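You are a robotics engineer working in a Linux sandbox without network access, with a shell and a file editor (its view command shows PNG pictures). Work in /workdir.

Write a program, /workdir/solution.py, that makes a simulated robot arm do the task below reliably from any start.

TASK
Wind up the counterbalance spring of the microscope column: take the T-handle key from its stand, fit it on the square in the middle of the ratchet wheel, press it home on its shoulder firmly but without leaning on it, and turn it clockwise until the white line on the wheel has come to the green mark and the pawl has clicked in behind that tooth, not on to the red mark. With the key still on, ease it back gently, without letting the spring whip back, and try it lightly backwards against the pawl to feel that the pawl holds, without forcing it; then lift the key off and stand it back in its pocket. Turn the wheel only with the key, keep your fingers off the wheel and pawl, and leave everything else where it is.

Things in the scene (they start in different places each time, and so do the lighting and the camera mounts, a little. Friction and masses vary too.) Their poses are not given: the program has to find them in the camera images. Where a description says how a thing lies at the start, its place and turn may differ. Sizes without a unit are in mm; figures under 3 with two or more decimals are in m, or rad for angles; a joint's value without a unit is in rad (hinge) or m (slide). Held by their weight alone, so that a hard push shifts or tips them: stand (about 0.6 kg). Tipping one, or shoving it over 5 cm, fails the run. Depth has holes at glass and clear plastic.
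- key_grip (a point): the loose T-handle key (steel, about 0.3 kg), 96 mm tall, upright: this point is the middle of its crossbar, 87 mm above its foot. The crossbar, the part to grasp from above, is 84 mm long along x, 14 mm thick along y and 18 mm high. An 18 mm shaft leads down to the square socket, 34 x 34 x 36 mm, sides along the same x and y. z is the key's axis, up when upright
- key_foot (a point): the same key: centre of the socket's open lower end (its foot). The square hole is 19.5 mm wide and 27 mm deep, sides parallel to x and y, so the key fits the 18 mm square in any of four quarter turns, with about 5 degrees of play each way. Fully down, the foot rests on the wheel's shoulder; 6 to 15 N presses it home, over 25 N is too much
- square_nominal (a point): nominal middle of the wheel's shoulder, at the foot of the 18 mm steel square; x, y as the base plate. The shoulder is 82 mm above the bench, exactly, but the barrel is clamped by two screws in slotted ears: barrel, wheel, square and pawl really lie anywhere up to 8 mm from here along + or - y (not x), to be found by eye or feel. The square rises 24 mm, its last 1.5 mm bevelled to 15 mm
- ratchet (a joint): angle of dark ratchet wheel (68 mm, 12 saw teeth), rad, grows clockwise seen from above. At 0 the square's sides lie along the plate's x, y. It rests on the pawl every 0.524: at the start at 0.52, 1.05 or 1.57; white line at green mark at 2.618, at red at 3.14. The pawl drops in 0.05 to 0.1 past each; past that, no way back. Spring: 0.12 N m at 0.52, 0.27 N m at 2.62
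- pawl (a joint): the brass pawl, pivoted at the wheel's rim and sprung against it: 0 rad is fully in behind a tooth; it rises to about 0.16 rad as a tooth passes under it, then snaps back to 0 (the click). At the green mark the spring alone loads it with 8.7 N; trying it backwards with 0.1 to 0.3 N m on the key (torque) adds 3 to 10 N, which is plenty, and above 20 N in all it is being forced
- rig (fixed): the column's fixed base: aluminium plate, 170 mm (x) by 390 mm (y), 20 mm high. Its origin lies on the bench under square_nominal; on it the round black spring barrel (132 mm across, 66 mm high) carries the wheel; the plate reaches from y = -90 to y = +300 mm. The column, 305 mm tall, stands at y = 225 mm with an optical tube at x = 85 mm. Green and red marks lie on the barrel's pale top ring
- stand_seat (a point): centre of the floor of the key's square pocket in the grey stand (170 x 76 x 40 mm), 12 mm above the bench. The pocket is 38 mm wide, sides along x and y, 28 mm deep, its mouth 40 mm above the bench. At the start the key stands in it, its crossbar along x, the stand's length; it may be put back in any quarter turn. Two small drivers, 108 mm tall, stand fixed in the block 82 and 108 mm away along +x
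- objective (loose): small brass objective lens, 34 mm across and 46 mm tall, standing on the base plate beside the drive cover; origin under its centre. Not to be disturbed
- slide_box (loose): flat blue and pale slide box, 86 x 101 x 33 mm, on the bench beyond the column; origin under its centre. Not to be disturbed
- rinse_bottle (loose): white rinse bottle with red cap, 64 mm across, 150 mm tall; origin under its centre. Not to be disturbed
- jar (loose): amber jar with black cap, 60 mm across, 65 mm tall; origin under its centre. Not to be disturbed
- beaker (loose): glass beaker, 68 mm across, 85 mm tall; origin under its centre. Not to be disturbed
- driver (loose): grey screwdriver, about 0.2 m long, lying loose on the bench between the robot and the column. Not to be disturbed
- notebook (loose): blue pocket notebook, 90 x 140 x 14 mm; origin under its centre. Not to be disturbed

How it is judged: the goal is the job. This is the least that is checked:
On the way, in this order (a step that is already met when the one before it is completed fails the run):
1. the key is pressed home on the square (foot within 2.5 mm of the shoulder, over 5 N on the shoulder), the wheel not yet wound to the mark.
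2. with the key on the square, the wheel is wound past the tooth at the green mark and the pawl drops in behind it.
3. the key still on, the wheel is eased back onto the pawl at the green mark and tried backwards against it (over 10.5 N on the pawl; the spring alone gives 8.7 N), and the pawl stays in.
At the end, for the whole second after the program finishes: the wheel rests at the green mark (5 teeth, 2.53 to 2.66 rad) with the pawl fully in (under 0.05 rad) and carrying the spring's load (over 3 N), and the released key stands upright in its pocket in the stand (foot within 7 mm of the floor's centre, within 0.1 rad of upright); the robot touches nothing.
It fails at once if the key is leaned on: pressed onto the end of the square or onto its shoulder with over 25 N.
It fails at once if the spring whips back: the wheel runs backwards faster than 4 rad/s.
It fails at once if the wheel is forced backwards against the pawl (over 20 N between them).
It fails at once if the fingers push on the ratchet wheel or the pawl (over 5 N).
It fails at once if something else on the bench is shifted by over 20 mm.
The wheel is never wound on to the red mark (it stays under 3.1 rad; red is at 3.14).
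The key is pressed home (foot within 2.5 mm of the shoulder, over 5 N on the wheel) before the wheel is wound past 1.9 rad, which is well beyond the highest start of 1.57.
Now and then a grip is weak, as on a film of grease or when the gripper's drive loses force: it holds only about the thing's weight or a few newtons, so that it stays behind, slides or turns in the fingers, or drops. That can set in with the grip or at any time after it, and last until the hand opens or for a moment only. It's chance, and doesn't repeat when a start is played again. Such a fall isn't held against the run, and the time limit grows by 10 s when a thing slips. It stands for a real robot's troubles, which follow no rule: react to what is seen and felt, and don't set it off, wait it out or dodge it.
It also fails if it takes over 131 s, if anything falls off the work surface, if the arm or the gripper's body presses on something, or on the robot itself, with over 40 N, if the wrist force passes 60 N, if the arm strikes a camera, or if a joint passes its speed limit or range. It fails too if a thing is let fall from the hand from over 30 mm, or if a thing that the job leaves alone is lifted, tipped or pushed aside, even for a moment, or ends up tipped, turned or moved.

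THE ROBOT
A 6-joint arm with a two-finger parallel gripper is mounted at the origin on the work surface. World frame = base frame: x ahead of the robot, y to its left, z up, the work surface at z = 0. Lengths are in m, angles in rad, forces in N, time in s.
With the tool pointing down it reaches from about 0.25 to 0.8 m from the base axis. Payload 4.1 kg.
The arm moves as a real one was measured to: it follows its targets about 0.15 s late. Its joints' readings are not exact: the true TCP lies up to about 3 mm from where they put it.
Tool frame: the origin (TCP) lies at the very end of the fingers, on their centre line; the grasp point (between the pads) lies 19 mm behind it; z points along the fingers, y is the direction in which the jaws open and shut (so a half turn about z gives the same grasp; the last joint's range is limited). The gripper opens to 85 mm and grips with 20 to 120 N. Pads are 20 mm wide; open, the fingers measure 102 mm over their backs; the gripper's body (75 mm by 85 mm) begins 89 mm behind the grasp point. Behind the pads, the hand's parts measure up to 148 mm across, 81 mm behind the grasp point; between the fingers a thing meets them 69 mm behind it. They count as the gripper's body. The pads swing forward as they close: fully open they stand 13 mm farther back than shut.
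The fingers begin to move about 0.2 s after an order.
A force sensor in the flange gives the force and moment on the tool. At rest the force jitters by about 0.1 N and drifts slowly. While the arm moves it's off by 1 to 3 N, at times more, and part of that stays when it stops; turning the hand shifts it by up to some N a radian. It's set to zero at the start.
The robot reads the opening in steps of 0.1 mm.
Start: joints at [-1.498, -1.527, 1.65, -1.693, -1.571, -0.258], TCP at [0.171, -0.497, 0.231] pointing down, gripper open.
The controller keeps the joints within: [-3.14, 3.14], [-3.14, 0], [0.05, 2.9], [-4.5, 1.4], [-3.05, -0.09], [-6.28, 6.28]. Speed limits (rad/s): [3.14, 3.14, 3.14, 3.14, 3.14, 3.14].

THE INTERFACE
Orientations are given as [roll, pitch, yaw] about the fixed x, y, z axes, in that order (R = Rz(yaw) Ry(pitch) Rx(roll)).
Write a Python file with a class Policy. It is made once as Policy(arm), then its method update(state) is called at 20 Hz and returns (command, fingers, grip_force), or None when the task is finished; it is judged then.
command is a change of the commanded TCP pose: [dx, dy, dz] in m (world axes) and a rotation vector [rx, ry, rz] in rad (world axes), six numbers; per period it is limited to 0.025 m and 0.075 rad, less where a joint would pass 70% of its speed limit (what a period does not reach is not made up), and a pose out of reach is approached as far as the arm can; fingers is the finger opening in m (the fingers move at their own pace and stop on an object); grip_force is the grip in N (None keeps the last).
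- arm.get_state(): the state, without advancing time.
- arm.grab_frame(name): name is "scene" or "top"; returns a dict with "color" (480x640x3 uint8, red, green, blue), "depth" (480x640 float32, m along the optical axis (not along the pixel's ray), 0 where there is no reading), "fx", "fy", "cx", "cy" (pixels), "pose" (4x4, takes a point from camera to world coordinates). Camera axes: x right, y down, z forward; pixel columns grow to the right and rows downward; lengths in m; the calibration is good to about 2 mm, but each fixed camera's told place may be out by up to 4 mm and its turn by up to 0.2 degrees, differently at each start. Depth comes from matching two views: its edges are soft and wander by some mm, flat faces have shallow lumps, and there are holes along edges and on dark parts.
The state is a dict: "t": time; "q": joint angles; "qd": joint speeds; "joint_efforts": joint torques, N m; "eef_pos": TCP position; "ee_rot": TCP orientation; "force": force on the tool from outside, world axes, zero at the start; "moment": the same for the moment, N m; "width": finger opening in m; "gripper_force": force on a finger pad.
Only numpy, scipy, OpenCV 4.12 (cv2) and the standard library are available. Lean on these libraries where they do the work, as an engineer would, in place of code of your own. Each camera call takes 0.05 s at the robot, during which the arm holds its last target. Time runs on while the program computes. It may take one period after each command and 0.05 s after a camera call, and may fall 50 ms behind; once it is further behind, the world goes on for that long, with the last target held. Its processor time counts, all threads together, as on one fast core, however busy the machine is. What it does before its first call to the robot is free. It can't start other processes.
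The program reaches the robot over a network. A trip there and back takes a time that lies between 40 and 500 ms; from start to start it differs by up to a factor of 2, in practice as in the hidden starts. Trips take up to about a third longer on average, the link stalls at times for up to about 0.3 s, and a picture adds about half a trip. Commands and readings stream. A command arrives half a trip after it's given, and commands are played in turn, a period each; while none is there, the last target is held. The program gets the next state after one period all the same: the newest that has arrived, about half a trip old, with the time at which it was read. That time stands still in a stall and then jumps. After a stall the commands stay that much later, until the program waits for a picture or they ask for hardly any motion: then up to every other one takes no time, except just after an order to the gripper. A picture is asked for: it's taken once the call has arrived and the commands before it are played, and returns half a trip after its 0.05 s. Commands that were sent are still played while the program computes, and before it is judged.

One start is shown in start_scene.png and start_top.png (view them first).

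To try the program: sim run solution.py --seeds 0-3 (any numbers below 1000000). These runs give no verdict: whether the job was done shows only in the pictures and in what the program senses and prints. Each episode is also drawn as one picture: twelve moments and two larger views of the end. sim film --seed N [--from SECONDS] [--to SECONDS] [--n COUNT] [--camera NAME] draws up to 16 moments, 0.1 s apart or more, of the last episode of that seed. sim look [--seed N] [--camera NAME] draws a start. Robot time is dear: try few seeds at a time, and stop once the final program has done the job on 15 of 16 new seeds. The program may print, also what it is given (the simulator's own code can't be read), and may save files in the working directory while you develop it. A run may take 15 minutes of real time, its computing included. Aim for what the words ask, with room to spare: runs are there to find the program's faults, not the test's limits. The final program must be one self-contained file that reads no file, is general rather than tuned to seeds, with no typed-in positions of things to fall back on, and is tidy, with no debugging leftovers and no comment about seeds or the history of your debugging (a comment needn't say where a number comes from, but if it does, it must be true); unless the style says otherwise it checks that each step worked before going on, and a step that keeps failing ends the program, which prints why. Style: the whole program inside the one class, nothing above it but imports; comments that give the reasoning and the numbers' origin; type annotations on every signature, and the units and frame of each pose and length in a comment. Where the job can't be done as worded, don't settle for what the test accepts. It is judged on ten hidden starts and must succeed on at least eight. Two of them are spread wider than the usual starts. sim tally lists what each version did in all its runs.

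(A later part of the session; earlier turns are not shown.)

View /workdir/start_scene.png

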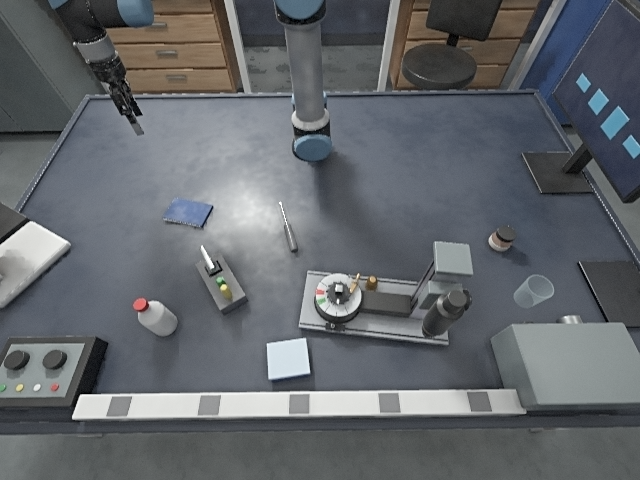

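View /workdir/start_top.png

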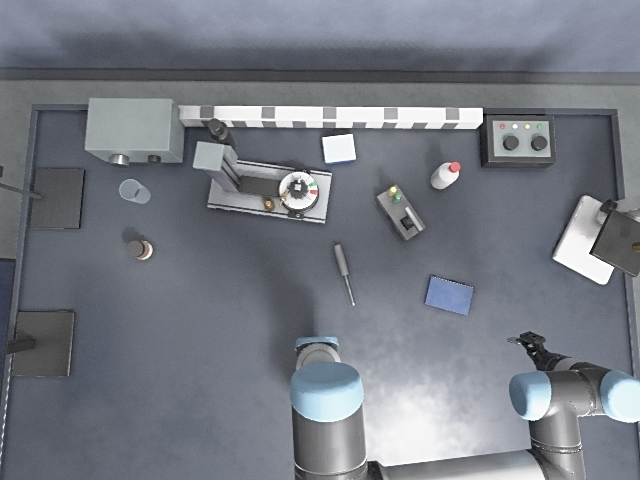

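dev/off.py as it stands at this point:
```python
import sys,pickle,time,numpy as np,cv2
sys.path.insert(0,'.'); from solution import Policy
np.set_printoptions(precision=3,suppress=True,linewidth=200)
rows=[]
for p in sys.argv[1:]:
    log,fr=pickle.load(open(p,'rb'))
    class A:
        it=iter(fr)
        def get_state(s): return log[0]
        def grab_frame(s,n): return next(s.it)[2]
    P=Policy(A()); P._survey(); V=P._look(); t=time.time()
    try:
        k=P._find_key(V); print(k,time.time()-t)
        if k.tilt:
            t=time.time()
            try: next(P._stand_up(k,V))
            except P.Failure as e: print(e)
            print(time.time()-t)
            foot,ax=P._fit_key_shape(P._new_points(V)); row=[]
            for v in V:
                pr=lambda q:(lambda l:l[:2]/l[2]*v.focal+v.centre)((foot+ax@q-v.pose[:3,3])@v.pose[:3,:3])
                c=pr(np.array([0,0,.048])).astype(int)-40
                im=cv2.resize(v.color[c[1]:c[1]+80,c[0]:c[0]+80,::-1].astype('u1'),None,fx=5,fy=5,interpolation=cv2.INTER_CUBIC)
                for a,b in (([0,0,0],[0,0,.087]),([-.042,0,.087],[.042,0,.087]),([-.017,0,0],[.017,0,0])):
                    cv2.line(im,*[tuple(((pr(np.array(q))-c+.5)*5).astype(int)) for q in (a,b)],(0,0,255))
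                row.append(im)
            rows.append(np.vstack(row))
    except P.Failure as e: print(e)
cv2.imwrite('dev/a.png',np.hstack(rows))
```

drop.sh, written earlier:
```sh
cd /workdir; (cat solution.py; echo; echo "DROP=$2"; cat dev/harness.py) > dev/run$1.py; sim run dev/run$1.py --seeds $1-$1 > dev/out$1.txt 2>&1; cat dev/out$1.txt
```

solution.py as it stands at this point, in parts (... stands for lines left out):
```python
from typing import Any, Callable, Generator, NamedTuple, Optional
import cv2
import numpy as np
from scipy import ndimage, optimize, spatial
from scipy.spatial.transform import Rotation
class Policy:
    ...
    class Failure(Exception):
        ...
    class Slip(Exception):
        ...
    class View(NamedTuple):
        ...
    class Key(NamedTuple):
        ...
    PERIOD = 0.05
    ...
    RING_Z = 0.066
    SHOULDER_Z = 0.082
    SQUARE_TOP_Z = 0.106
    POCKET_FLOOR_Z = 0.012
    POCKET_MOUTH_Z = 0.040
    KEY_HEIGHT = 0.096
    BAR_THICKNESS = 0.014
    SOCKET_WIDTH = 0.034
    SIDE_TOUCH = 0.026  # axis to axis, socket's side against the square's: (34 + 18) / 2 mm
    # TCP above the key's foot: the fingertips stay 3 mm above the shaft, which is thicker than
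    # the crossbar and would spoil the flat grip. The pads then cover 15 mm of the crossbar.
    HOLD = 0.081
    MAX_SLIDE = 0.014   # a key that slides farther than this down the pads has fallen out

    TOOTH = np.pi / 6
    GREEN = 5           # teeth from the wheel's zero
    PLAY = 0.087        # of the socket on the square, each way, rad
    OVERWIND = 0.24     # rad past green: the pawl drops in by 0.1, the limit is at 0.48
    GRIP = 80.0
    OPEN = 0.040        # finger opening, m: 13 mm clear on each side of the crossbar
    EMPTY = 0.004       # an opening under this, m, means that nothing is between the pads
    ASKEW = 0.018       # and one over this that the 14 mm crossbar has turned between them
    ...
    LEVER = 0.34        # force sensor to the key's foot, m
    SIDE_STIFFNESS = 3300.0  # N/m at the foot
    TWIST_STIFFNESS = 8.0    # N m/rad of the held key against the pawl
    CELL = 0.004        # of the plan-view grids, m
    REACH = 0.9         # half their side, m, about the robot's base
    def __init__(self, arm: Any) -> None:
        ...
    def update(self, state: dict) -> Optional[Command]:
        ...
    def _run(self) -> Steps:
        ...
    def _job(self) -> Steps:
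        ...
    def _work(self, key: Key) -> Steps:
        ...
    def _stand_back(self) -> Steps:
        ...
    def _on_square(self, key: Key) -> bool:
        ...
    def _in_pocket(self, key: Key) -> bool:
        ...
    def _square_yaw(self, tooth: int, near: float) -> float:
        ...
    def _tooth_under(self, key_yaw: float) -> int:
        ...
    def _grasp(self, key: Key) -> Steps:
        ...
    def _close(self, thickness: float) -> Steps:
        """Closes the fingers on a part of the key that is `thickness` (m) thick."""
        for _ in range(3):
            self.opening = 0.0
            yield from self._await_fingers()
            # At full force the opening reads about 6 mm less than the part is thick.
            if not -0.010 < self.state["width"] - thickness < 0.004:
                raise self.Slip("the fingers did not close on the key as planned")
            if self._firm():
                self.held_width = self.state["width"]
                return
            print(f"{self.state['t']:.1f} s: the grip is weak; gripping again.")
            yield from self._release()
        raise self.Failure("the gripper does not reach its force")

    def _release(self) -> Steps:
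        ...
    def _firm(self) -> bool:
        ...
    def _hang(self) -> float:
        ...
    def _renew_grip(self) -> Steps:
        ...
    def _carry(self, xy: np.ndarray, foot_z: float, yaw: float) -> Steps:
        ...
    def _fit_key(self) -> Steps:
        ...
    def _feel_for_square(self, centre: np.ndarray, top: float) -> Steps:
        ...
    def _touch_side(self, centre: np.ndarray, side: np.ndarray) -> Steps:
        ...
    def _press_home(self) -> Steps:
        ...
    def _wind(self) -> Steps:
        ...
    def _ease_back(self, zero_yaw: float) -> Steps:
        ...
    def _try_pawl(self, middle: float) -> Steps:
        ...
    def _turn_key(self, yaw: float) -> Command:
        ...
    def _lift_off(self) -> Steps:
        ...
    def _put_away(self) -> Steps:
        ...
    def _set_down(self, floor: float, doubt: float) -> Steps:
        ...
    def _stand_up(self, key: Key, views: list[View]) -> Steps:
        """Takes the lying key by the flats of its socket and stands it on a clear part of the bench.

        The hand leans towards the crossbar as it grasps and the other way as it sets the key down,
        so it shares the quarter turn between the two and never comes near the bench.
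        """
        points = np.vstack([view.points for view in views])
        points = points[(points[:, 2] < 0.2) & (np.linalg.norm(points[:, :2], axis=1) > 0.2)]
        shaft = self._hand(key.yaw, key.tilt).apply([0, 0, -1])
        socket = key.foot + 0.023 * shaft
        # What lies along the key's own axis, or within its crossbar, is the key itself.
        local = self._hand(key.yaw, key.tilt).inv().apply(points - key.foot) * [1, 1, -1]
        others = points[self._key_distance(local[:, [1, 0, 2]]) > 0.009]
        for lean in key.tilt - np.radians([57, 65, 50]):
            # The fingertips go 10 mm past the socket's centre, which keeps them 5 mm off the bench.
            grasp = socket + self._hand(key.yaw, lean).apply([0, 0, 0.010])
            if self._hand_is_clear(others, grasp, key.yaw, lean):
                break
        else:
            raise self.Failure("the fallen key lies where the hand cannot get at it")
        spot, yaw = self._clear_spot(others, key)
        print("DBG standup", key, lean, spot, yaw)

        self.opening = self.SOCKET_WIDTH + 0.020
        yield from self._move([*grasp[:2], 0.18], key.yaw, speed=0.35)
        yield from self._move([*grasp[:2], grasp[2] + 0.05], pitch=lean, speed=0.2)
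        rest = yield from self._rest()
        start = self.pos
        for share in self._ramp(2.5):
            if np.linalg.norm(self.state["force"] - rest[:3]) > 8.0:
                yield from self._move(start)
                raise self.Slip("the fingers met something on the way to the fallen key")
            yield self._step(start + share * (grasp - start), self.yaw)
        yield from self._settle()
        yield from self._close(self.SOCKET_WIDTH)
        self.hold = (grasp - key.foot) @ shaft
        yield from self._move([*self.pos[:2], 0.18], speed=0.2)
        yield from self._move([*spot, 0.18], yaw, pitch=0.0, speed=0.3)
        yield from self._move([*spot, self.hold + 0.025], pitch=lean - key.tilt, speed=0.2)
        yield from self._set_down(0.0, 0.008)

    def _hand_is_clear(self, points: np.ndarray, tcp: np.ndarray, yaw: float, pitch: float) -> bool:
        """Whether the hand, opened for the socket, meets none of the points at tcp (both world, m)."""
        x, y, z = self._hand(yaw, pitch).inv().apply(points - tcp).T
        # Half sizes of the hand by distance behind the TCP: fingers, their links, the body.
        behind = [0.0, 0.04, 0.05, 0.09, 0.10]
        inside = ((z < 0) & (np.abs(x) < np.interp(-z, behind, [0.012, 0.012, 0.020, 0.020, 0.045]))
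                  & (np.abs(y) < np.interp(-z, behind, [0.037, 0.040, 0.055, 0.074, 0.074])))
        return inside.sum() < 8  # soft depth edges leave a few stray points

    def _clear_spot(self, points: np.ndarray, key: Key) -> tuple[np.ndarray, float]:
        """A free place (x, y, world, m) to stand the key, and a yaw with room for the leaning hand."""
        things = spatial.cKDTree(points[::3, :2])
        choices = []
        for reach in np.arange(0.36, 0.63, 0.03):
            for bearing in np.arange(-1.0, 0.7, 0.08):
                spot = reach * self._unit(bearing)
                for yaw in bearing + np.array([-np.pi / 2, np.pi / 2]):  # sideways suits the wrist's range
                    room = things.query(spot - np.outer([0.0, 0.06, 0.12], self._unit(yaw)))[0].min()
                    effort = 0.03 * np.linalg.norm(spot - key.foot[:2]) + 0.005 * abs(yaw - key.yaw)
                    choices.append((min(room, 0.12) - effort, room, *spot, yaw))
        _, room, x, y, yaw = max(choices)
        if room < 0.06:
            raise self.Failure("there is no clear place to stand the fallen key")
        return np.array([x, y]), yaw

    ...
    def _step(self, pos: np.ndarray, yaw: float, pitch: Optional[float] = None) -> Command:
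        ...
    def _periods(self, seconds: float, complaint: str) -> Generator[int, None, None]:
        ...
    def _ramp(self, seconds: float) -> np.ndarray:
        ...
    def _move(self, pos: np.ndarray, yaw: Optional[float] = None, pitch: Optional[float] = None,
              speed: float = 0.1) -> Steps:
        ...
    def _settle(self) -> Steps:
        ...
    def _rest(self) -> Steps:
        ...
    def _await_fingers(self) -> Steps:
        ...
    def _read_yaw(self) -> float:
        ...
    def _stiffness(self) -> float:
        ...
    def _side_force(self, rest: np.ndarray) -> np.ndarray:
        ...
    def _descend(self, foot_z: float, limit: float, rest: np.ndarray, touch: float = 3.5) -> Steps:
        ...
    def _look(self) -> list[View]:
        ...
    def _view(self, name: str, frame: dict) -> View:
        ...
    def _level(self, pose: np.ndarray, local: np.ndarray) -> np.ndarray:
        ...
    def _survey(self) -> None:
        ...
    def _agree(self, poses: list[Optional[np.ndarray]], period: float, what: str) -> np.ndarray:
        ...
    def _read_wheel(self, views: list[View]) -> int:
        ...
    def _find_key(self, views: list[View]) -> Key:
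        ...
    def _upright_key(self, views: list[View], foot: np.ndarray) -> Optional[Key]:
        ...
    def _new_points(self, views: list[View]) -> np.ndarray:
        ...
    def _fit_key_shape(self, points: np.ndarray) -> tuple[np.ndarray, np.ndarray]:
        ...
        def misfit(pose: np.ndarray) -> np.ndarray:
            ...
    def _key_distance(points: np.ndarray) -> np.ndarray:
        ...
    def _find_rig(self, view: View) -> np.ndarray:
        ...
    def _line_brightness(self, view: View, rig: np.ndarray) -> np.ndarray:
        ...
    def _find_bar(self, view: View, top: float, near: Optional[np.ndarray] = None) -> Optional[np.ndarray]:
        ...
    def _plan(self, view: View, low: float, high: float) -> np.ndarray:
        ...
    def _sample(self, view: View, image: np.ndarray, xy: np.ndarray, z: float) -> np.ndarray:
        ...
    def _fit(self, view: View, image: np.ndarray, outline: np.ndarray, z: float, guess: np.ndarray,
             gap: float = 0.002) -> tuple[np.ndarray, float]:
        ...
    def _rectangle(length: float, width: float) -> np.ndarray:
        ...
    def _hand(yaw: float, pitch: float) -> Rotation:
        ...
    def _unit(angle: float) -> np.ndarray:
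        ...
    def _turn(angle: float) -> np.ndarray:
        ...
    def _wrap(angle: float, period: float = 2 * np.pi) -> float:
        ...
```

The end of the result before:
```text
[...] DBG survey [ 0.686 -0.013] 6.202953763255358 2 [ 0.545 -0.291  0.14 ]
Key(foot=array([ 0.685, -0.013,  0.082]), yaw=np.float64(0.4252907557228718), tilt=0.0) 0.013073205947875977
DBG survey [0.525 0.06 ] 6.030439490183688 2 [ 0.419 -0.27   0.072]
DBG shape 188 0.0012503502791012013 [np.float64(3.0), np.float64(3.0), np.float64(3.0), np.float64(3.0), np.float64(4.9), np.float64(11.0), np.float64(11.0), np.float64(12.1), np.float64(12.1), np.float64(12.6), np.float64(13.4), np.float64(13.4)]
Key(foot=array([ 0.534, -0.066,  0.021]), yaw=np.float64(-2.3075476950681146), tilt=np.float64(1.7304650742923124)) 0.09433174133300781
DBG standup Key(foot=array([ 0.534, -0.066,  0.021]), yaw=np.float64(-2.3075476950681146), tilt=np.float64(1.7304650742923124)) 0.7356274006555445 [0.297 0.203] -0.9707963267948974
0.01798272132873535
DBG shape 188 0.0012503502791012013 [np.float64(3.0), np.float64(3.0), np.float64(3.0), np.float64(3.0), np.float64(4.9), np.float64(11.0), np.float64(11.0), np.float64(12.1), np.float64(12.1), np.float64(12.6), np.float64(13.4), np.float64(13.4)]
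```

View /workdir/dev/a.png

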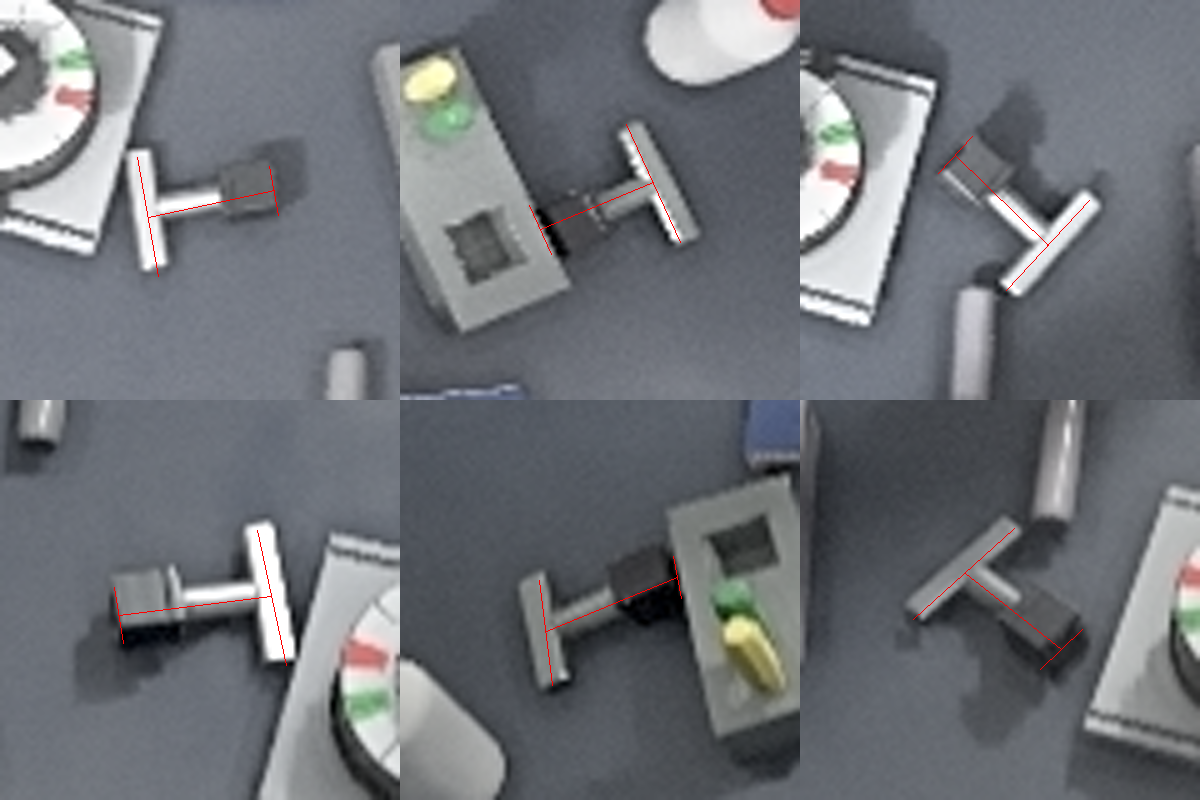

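```bash
cd /workdir; sed -i 's/        return inside.sum() < 8 /        print("DBG inside", np.round(np.c_[x, y, z][inside][:: inside.sum() \/\/ 6 + 1] * 1e3).tolist(), inside.sum())\n&/' solution.py; python3 dev/off.py dev/logs/l01[568]_* | grep -E "inside|survey"
```

```text
DBG survey [0.673 0.083] 6.009343544446804 1 [ 0.595 -0.236  0.265]
DBG inside [[42.0, 74.0, -124.0], [44.0, 65.0, -118.0], [43.0, 55.0, -107.0], [41.0, 57.0, -114.0], [34.0, 65.0, -111.0], [37.0, 66.0, -100.0]] 93
DBG inside [[45.0, 71.0, -106.0], [0.0, 29.0, -4.0], [-7.0, 27.0, -2.0], [10.0, 27.0, -15.0], [44.0, 73.0, -103.0]] 9
DBG inside [[28.0, 73.0, -148.0], [28.0, 64.0, -121.0], [35.0, 49.0, -140.0], [44.0, 45.0, -137.0], [29.0, 56.0, -121.0], [37.0, 73.0, -153.0]] 327
DBG survey [0.653 0.068] 6.191811406637024 1 [ 0.419 -0.363  0.398]
DBG inside [[23.0, -73.0, -201.0], [16.0, -68.0, -176.0], [27.0, -70.0, -146.0], [27.0, -69.0, -132.0], [32.0, -61.0, -133.0], [43.0, -51.0, -149.0]] 177
DBG inside [[33.0, -73.0, -195.0], [29.0, -69.0, -192.0], [44.0, -71.0, -164.0], [44.0, -69.0, -152.0], [-4.0, 26.0, -16.0], [43.0, -70.0, -151.0]] 68
DBG inside [[-0.0, -73.0, -202.0], [32.0, -63.0, -180.0], [25.0, -58.0, -171.0], [33.0, -71.0, -116.0], [27.0, -57.0, -134.0], [5.0, -71.0, -164.0]] 222
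DBG survey [0.525 0.06 ] 6.030439490183688 2 [ 0.419 -0.27   0.072]
DBG inside [[11.0, 28.0, -13.0], [6.0, 27.0, -11.0], [1.0, 26.0, -8.0]] 3
```

```bash
cd /workdir; sed -i '/DBG inside/d' solution.py; python3 - <<'E'
s=open('solution.py').read()
def rep(a,b):
    global s
    assert s.count(a)==1,(a,s.count(a)); s=s.replace(a,b)
def between(a,b,new):
    global s
    i=s.index(a); j=s.index(b,i); s=s[:i]+new+s[j:]
between("        points = np.vstack([view.points for view in views])","    def _hand_is_clear",'''        points = np.vstack([view.points for view in views])
        points = points[(points[:, 2] < 0.2) & (np.linalg.norm(points[:, :2], axis=1) > 0.2)]  # not the arm
        axes = Rotation.from_euler("xz", [key.tilt, key.yaw + np.pi / 2]).as_matrix()
        others = points[self._key_distance((points - key.foot) @ axes) > 0.012]
        spot, yaw = self._clear_spot(others, key)
        print("DBG standup", key, spot, yaw)

        if not self._hand_is_clear(others, *self._socket_grasp(key)):
            # No room to lean here: first lift it straight up by the shaft and lay it in the open.
            grasp = key.foot + 0.054 * axes[:, 2] - [0, 0, 0.006]
            if not self._hand_is_clear(others, grasp, key.yaw, 0.0):
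                raise self.Failure("the fallen key lies where the hand cannot get at it")
            yield from self._take(grasp, key.yaw, 0.0, self.SHAFT_WIDTH)
            self.hold = 0.006
            yield from self._move([*spot, 0.18], yaw, speed=0.3)
            yield from self._move([*spot, 0.03], speed=0.2)
            yield from self._set_down(0.0, 0.010)
            yield from self._release()
            # Lying on the bench it rests on its socket's and crossbar's edges, head down by 0.165 rad.
            key = self.Key(np.r_[spot - 0.053 * self._unit(yaw), 0.022], yaw, np.pi / 2 + 0.165)
            yield from self._move([*spot, 0.06], speed=0.2)

        grasp, _, lean = self._socket_grasp(key)
        yield from self._take(grasp, key.yaw, lean, self.SOCKET_WIDTH)
        self.hold = 0.018
        yield from self._move([*spot, 0.18], yaw, pitch=0.0, speed=0.3)
        yield from self._move([*spot, 0.04], pitch=lean - key.tilt, speed=0.2)
        yield from self._set_down(0.0, 0.008)

    def _socket_grasp(self, key: Key) -> tuple[np.ndarray, float, float]:
        """TCP (world, m), yaw and pitch for the lying key's socket, the fingers 1 rad off its shaft.

        The fingertips go 10 mm past a point 23 mm up the axis, which keeps them about 5 mm off
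        the bench, both as the key lies and as it stands.
        """
        lean = key.tilt - 1.0
        socket = key.foot + self._hand(key.yaw, key.tilt).apply([0, 0, -0.023])
        return socket + self._hand(key.yaw, lean).apply([0, 0, 0.010]), key.yaw, lean

    def _take(self, grasp: np.ndarray, yaw: float, pitch: float, thickness: float) -> Steps:
        """Comes down on the lying key, grasps it with the TCP at `grasp` (world, m) and lifts it."""
        self.opening = thickness + 0.020
        yield from self._move([*grasp[:2], min(self.pos[2], 0.18)], yaw, speed=0.35)
        yield from self._move(grasp + [0, 0, 0.04], pitch=pitch, speed=0.2)
        rest = yield from self._rest()
        start = self.pos
        for share in self._ramp(2.0):
            if np.linalg.norm(self.state["force"] - rest[:3]) > 8.0:
                yield from self._move(start)
                raise self.Slip("the fingers met something on the way to the fallen key")
            yield self._step(start + share * (grasp - start), self.yaw)
        yield from self._settle()
        yield from self._close(thickness)
        yield from self._move([*grasp[:2], 0.18], speed=0.2)

''')
rep("np.outer([0.0, 0.06, 0.12], self._unit(yaw))","np.outer(np.linspace(-0.1, 0.1, 5), self._unit(yaw))")
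rep('''            # At full force the opening reads about 6 mm less than the part is thick.
            if not -0.010 < self.state["width"] - thickness < 0.004:''','''            if not self.EMPTY < self.state["width"] < thickness + 0.004:''')
rep("    SOCKET_WIDTH =","    SHAFT_WIDTH = 0.018\n    SOCKET_WIDTH =")
open('solution.py','w').write(s)
E
python3 dev/off.py dev/logs/l01[568]_* | grep -v shape
sh dev/drop.sh 15 "('fit_key/carry',lambda s:s.pos[1]>s.pocket[1]+.05,4,.02)" | grep -v shape
sh dev/drop.sh 18 "('fit_key/carry',lambda s:s.pos[1]>s.square[1]-.09,4,.02)" | grep -v shape
```

```text
DBG survey [0.673 0.083] 6.009343544446804 1 [ 0.595 -0.236  0.265]
Key(foot=array([ 0.613, -0.099,  0.022]), yaw=np.float64(1.7571739690407366), tilt=np.float64(1.75302797831734)) 0.11313867568969727
DBG standup Key(foot=array([ 0.613, -0.099,  0.022]), yaw=np.float64(1.7571739690407366), tilt=np.float64(1.75302797831734)) [0.412 0.083] 1.7707963267948958
0.025488853454589844
DBG survey [0.653 0.068] 6.191811406637024 1 [ 0.419 -0.363  0.398]
Key(foot=array([ 0.428, -0.408,  0.021]), yaw=np.float64(-1.2082582513438875), tilt=np.float64(1.7242697471550101)) 0.10144472122192383
DBG standup Key(foot=array([ 0.428, -0.408,  0.021]), yaw=np.float64(-1.2082582513438875), tilt=np.float64(1.7242697471550101)) [0.443 0.253] -1.0507963267948974
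0.019772052764892578
DBG survey [0.525 0.06 ] 6.030439490183688 2 [ 0.419 -0.27   0.072]
Key(foot=array([ 0.534, -0.066,  0.021]), yaw=np.float64(-2.3075476950681146), tilt=np.float64(1.7304650742923124)) 0.0955193042755127
DBG standup Key(foot=array([ 0.534, -0.066,  0.021]), yaw=np.float64(-2.3075476950681146), tilt=np.float64(1.7304650742923124)) [0.28  0.226] -0.8907963267948973
0.0191650390625
seed 15: ran (115.24 s, 0.44 s of it while the program computed)
  peaks (forces smoothed over 0.04 s; joint_speed as a share of its limit): {'wrist_N': 18.22, 'joint_speed': 0.54}
  printed:
    /workdir/dev/logs/l019_284.pkl
    DBG survey [0.67348809 0.08290253] 6.009343544446804 1 [ 0.59479184 -0.23573814  0.26499269]
    INJECT 8.1417 [ 0.60937278 -0.1767      0.21225278]
    9.4 s: the key has left the fingers; looking for the key.
    DBG standup Key(foot=array([ 0.61392048, -0.10002429,  0.02195666]), yaw=np.float64(1.7199702195210411), tilt=np.float64(1.7490433121660078)) [0.47654815 0.05746186] 1.690796326794896
    DBG floor 0.006819169090411973
    DBG floor 0.0172987289083812
    DBG press 10.599616968332537 0.16429898093495865 0.081
    DBG axis [ 0.15283226  1.63637085 -1.08192046 -0.1381957 ]
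    DBG unloaded -0.08560073605636509
    DBG try 0.18818426794963827 0.1374720084915515
    DBG floor 0.09418573939511234
    Done: the wheel rests at the green mark and the key is back in its pocket.
seed 15 drawn, picture: /workdir/pics/film_34_15.png
1 run
seed 18: ran (16.37 s, 0.22 s of it while the program computed)
  peaks (forces smoothed over 0.04 s; joint_speed as a share of its limit): {'wrist_N': 6.82, 'joint_speed': 0.27}
  printed:
    /workdir/dev/logs/l020_603.pkl
    DBG survey [0.52450604 0.06041467] 6.030439490183688 2 [ 0.41879439 -0.26966191  0.07175378]
    INJECT 8.525 [ 0.49709932 -0.02516074  0.21072694]
    9.4 s: the key has left the fingers; looking for the key.
    Stopped: there is no clear place to stand the fallen key.
seed 18 drawn, picture: /workdir/pics/film_35_18.png
1 run
```

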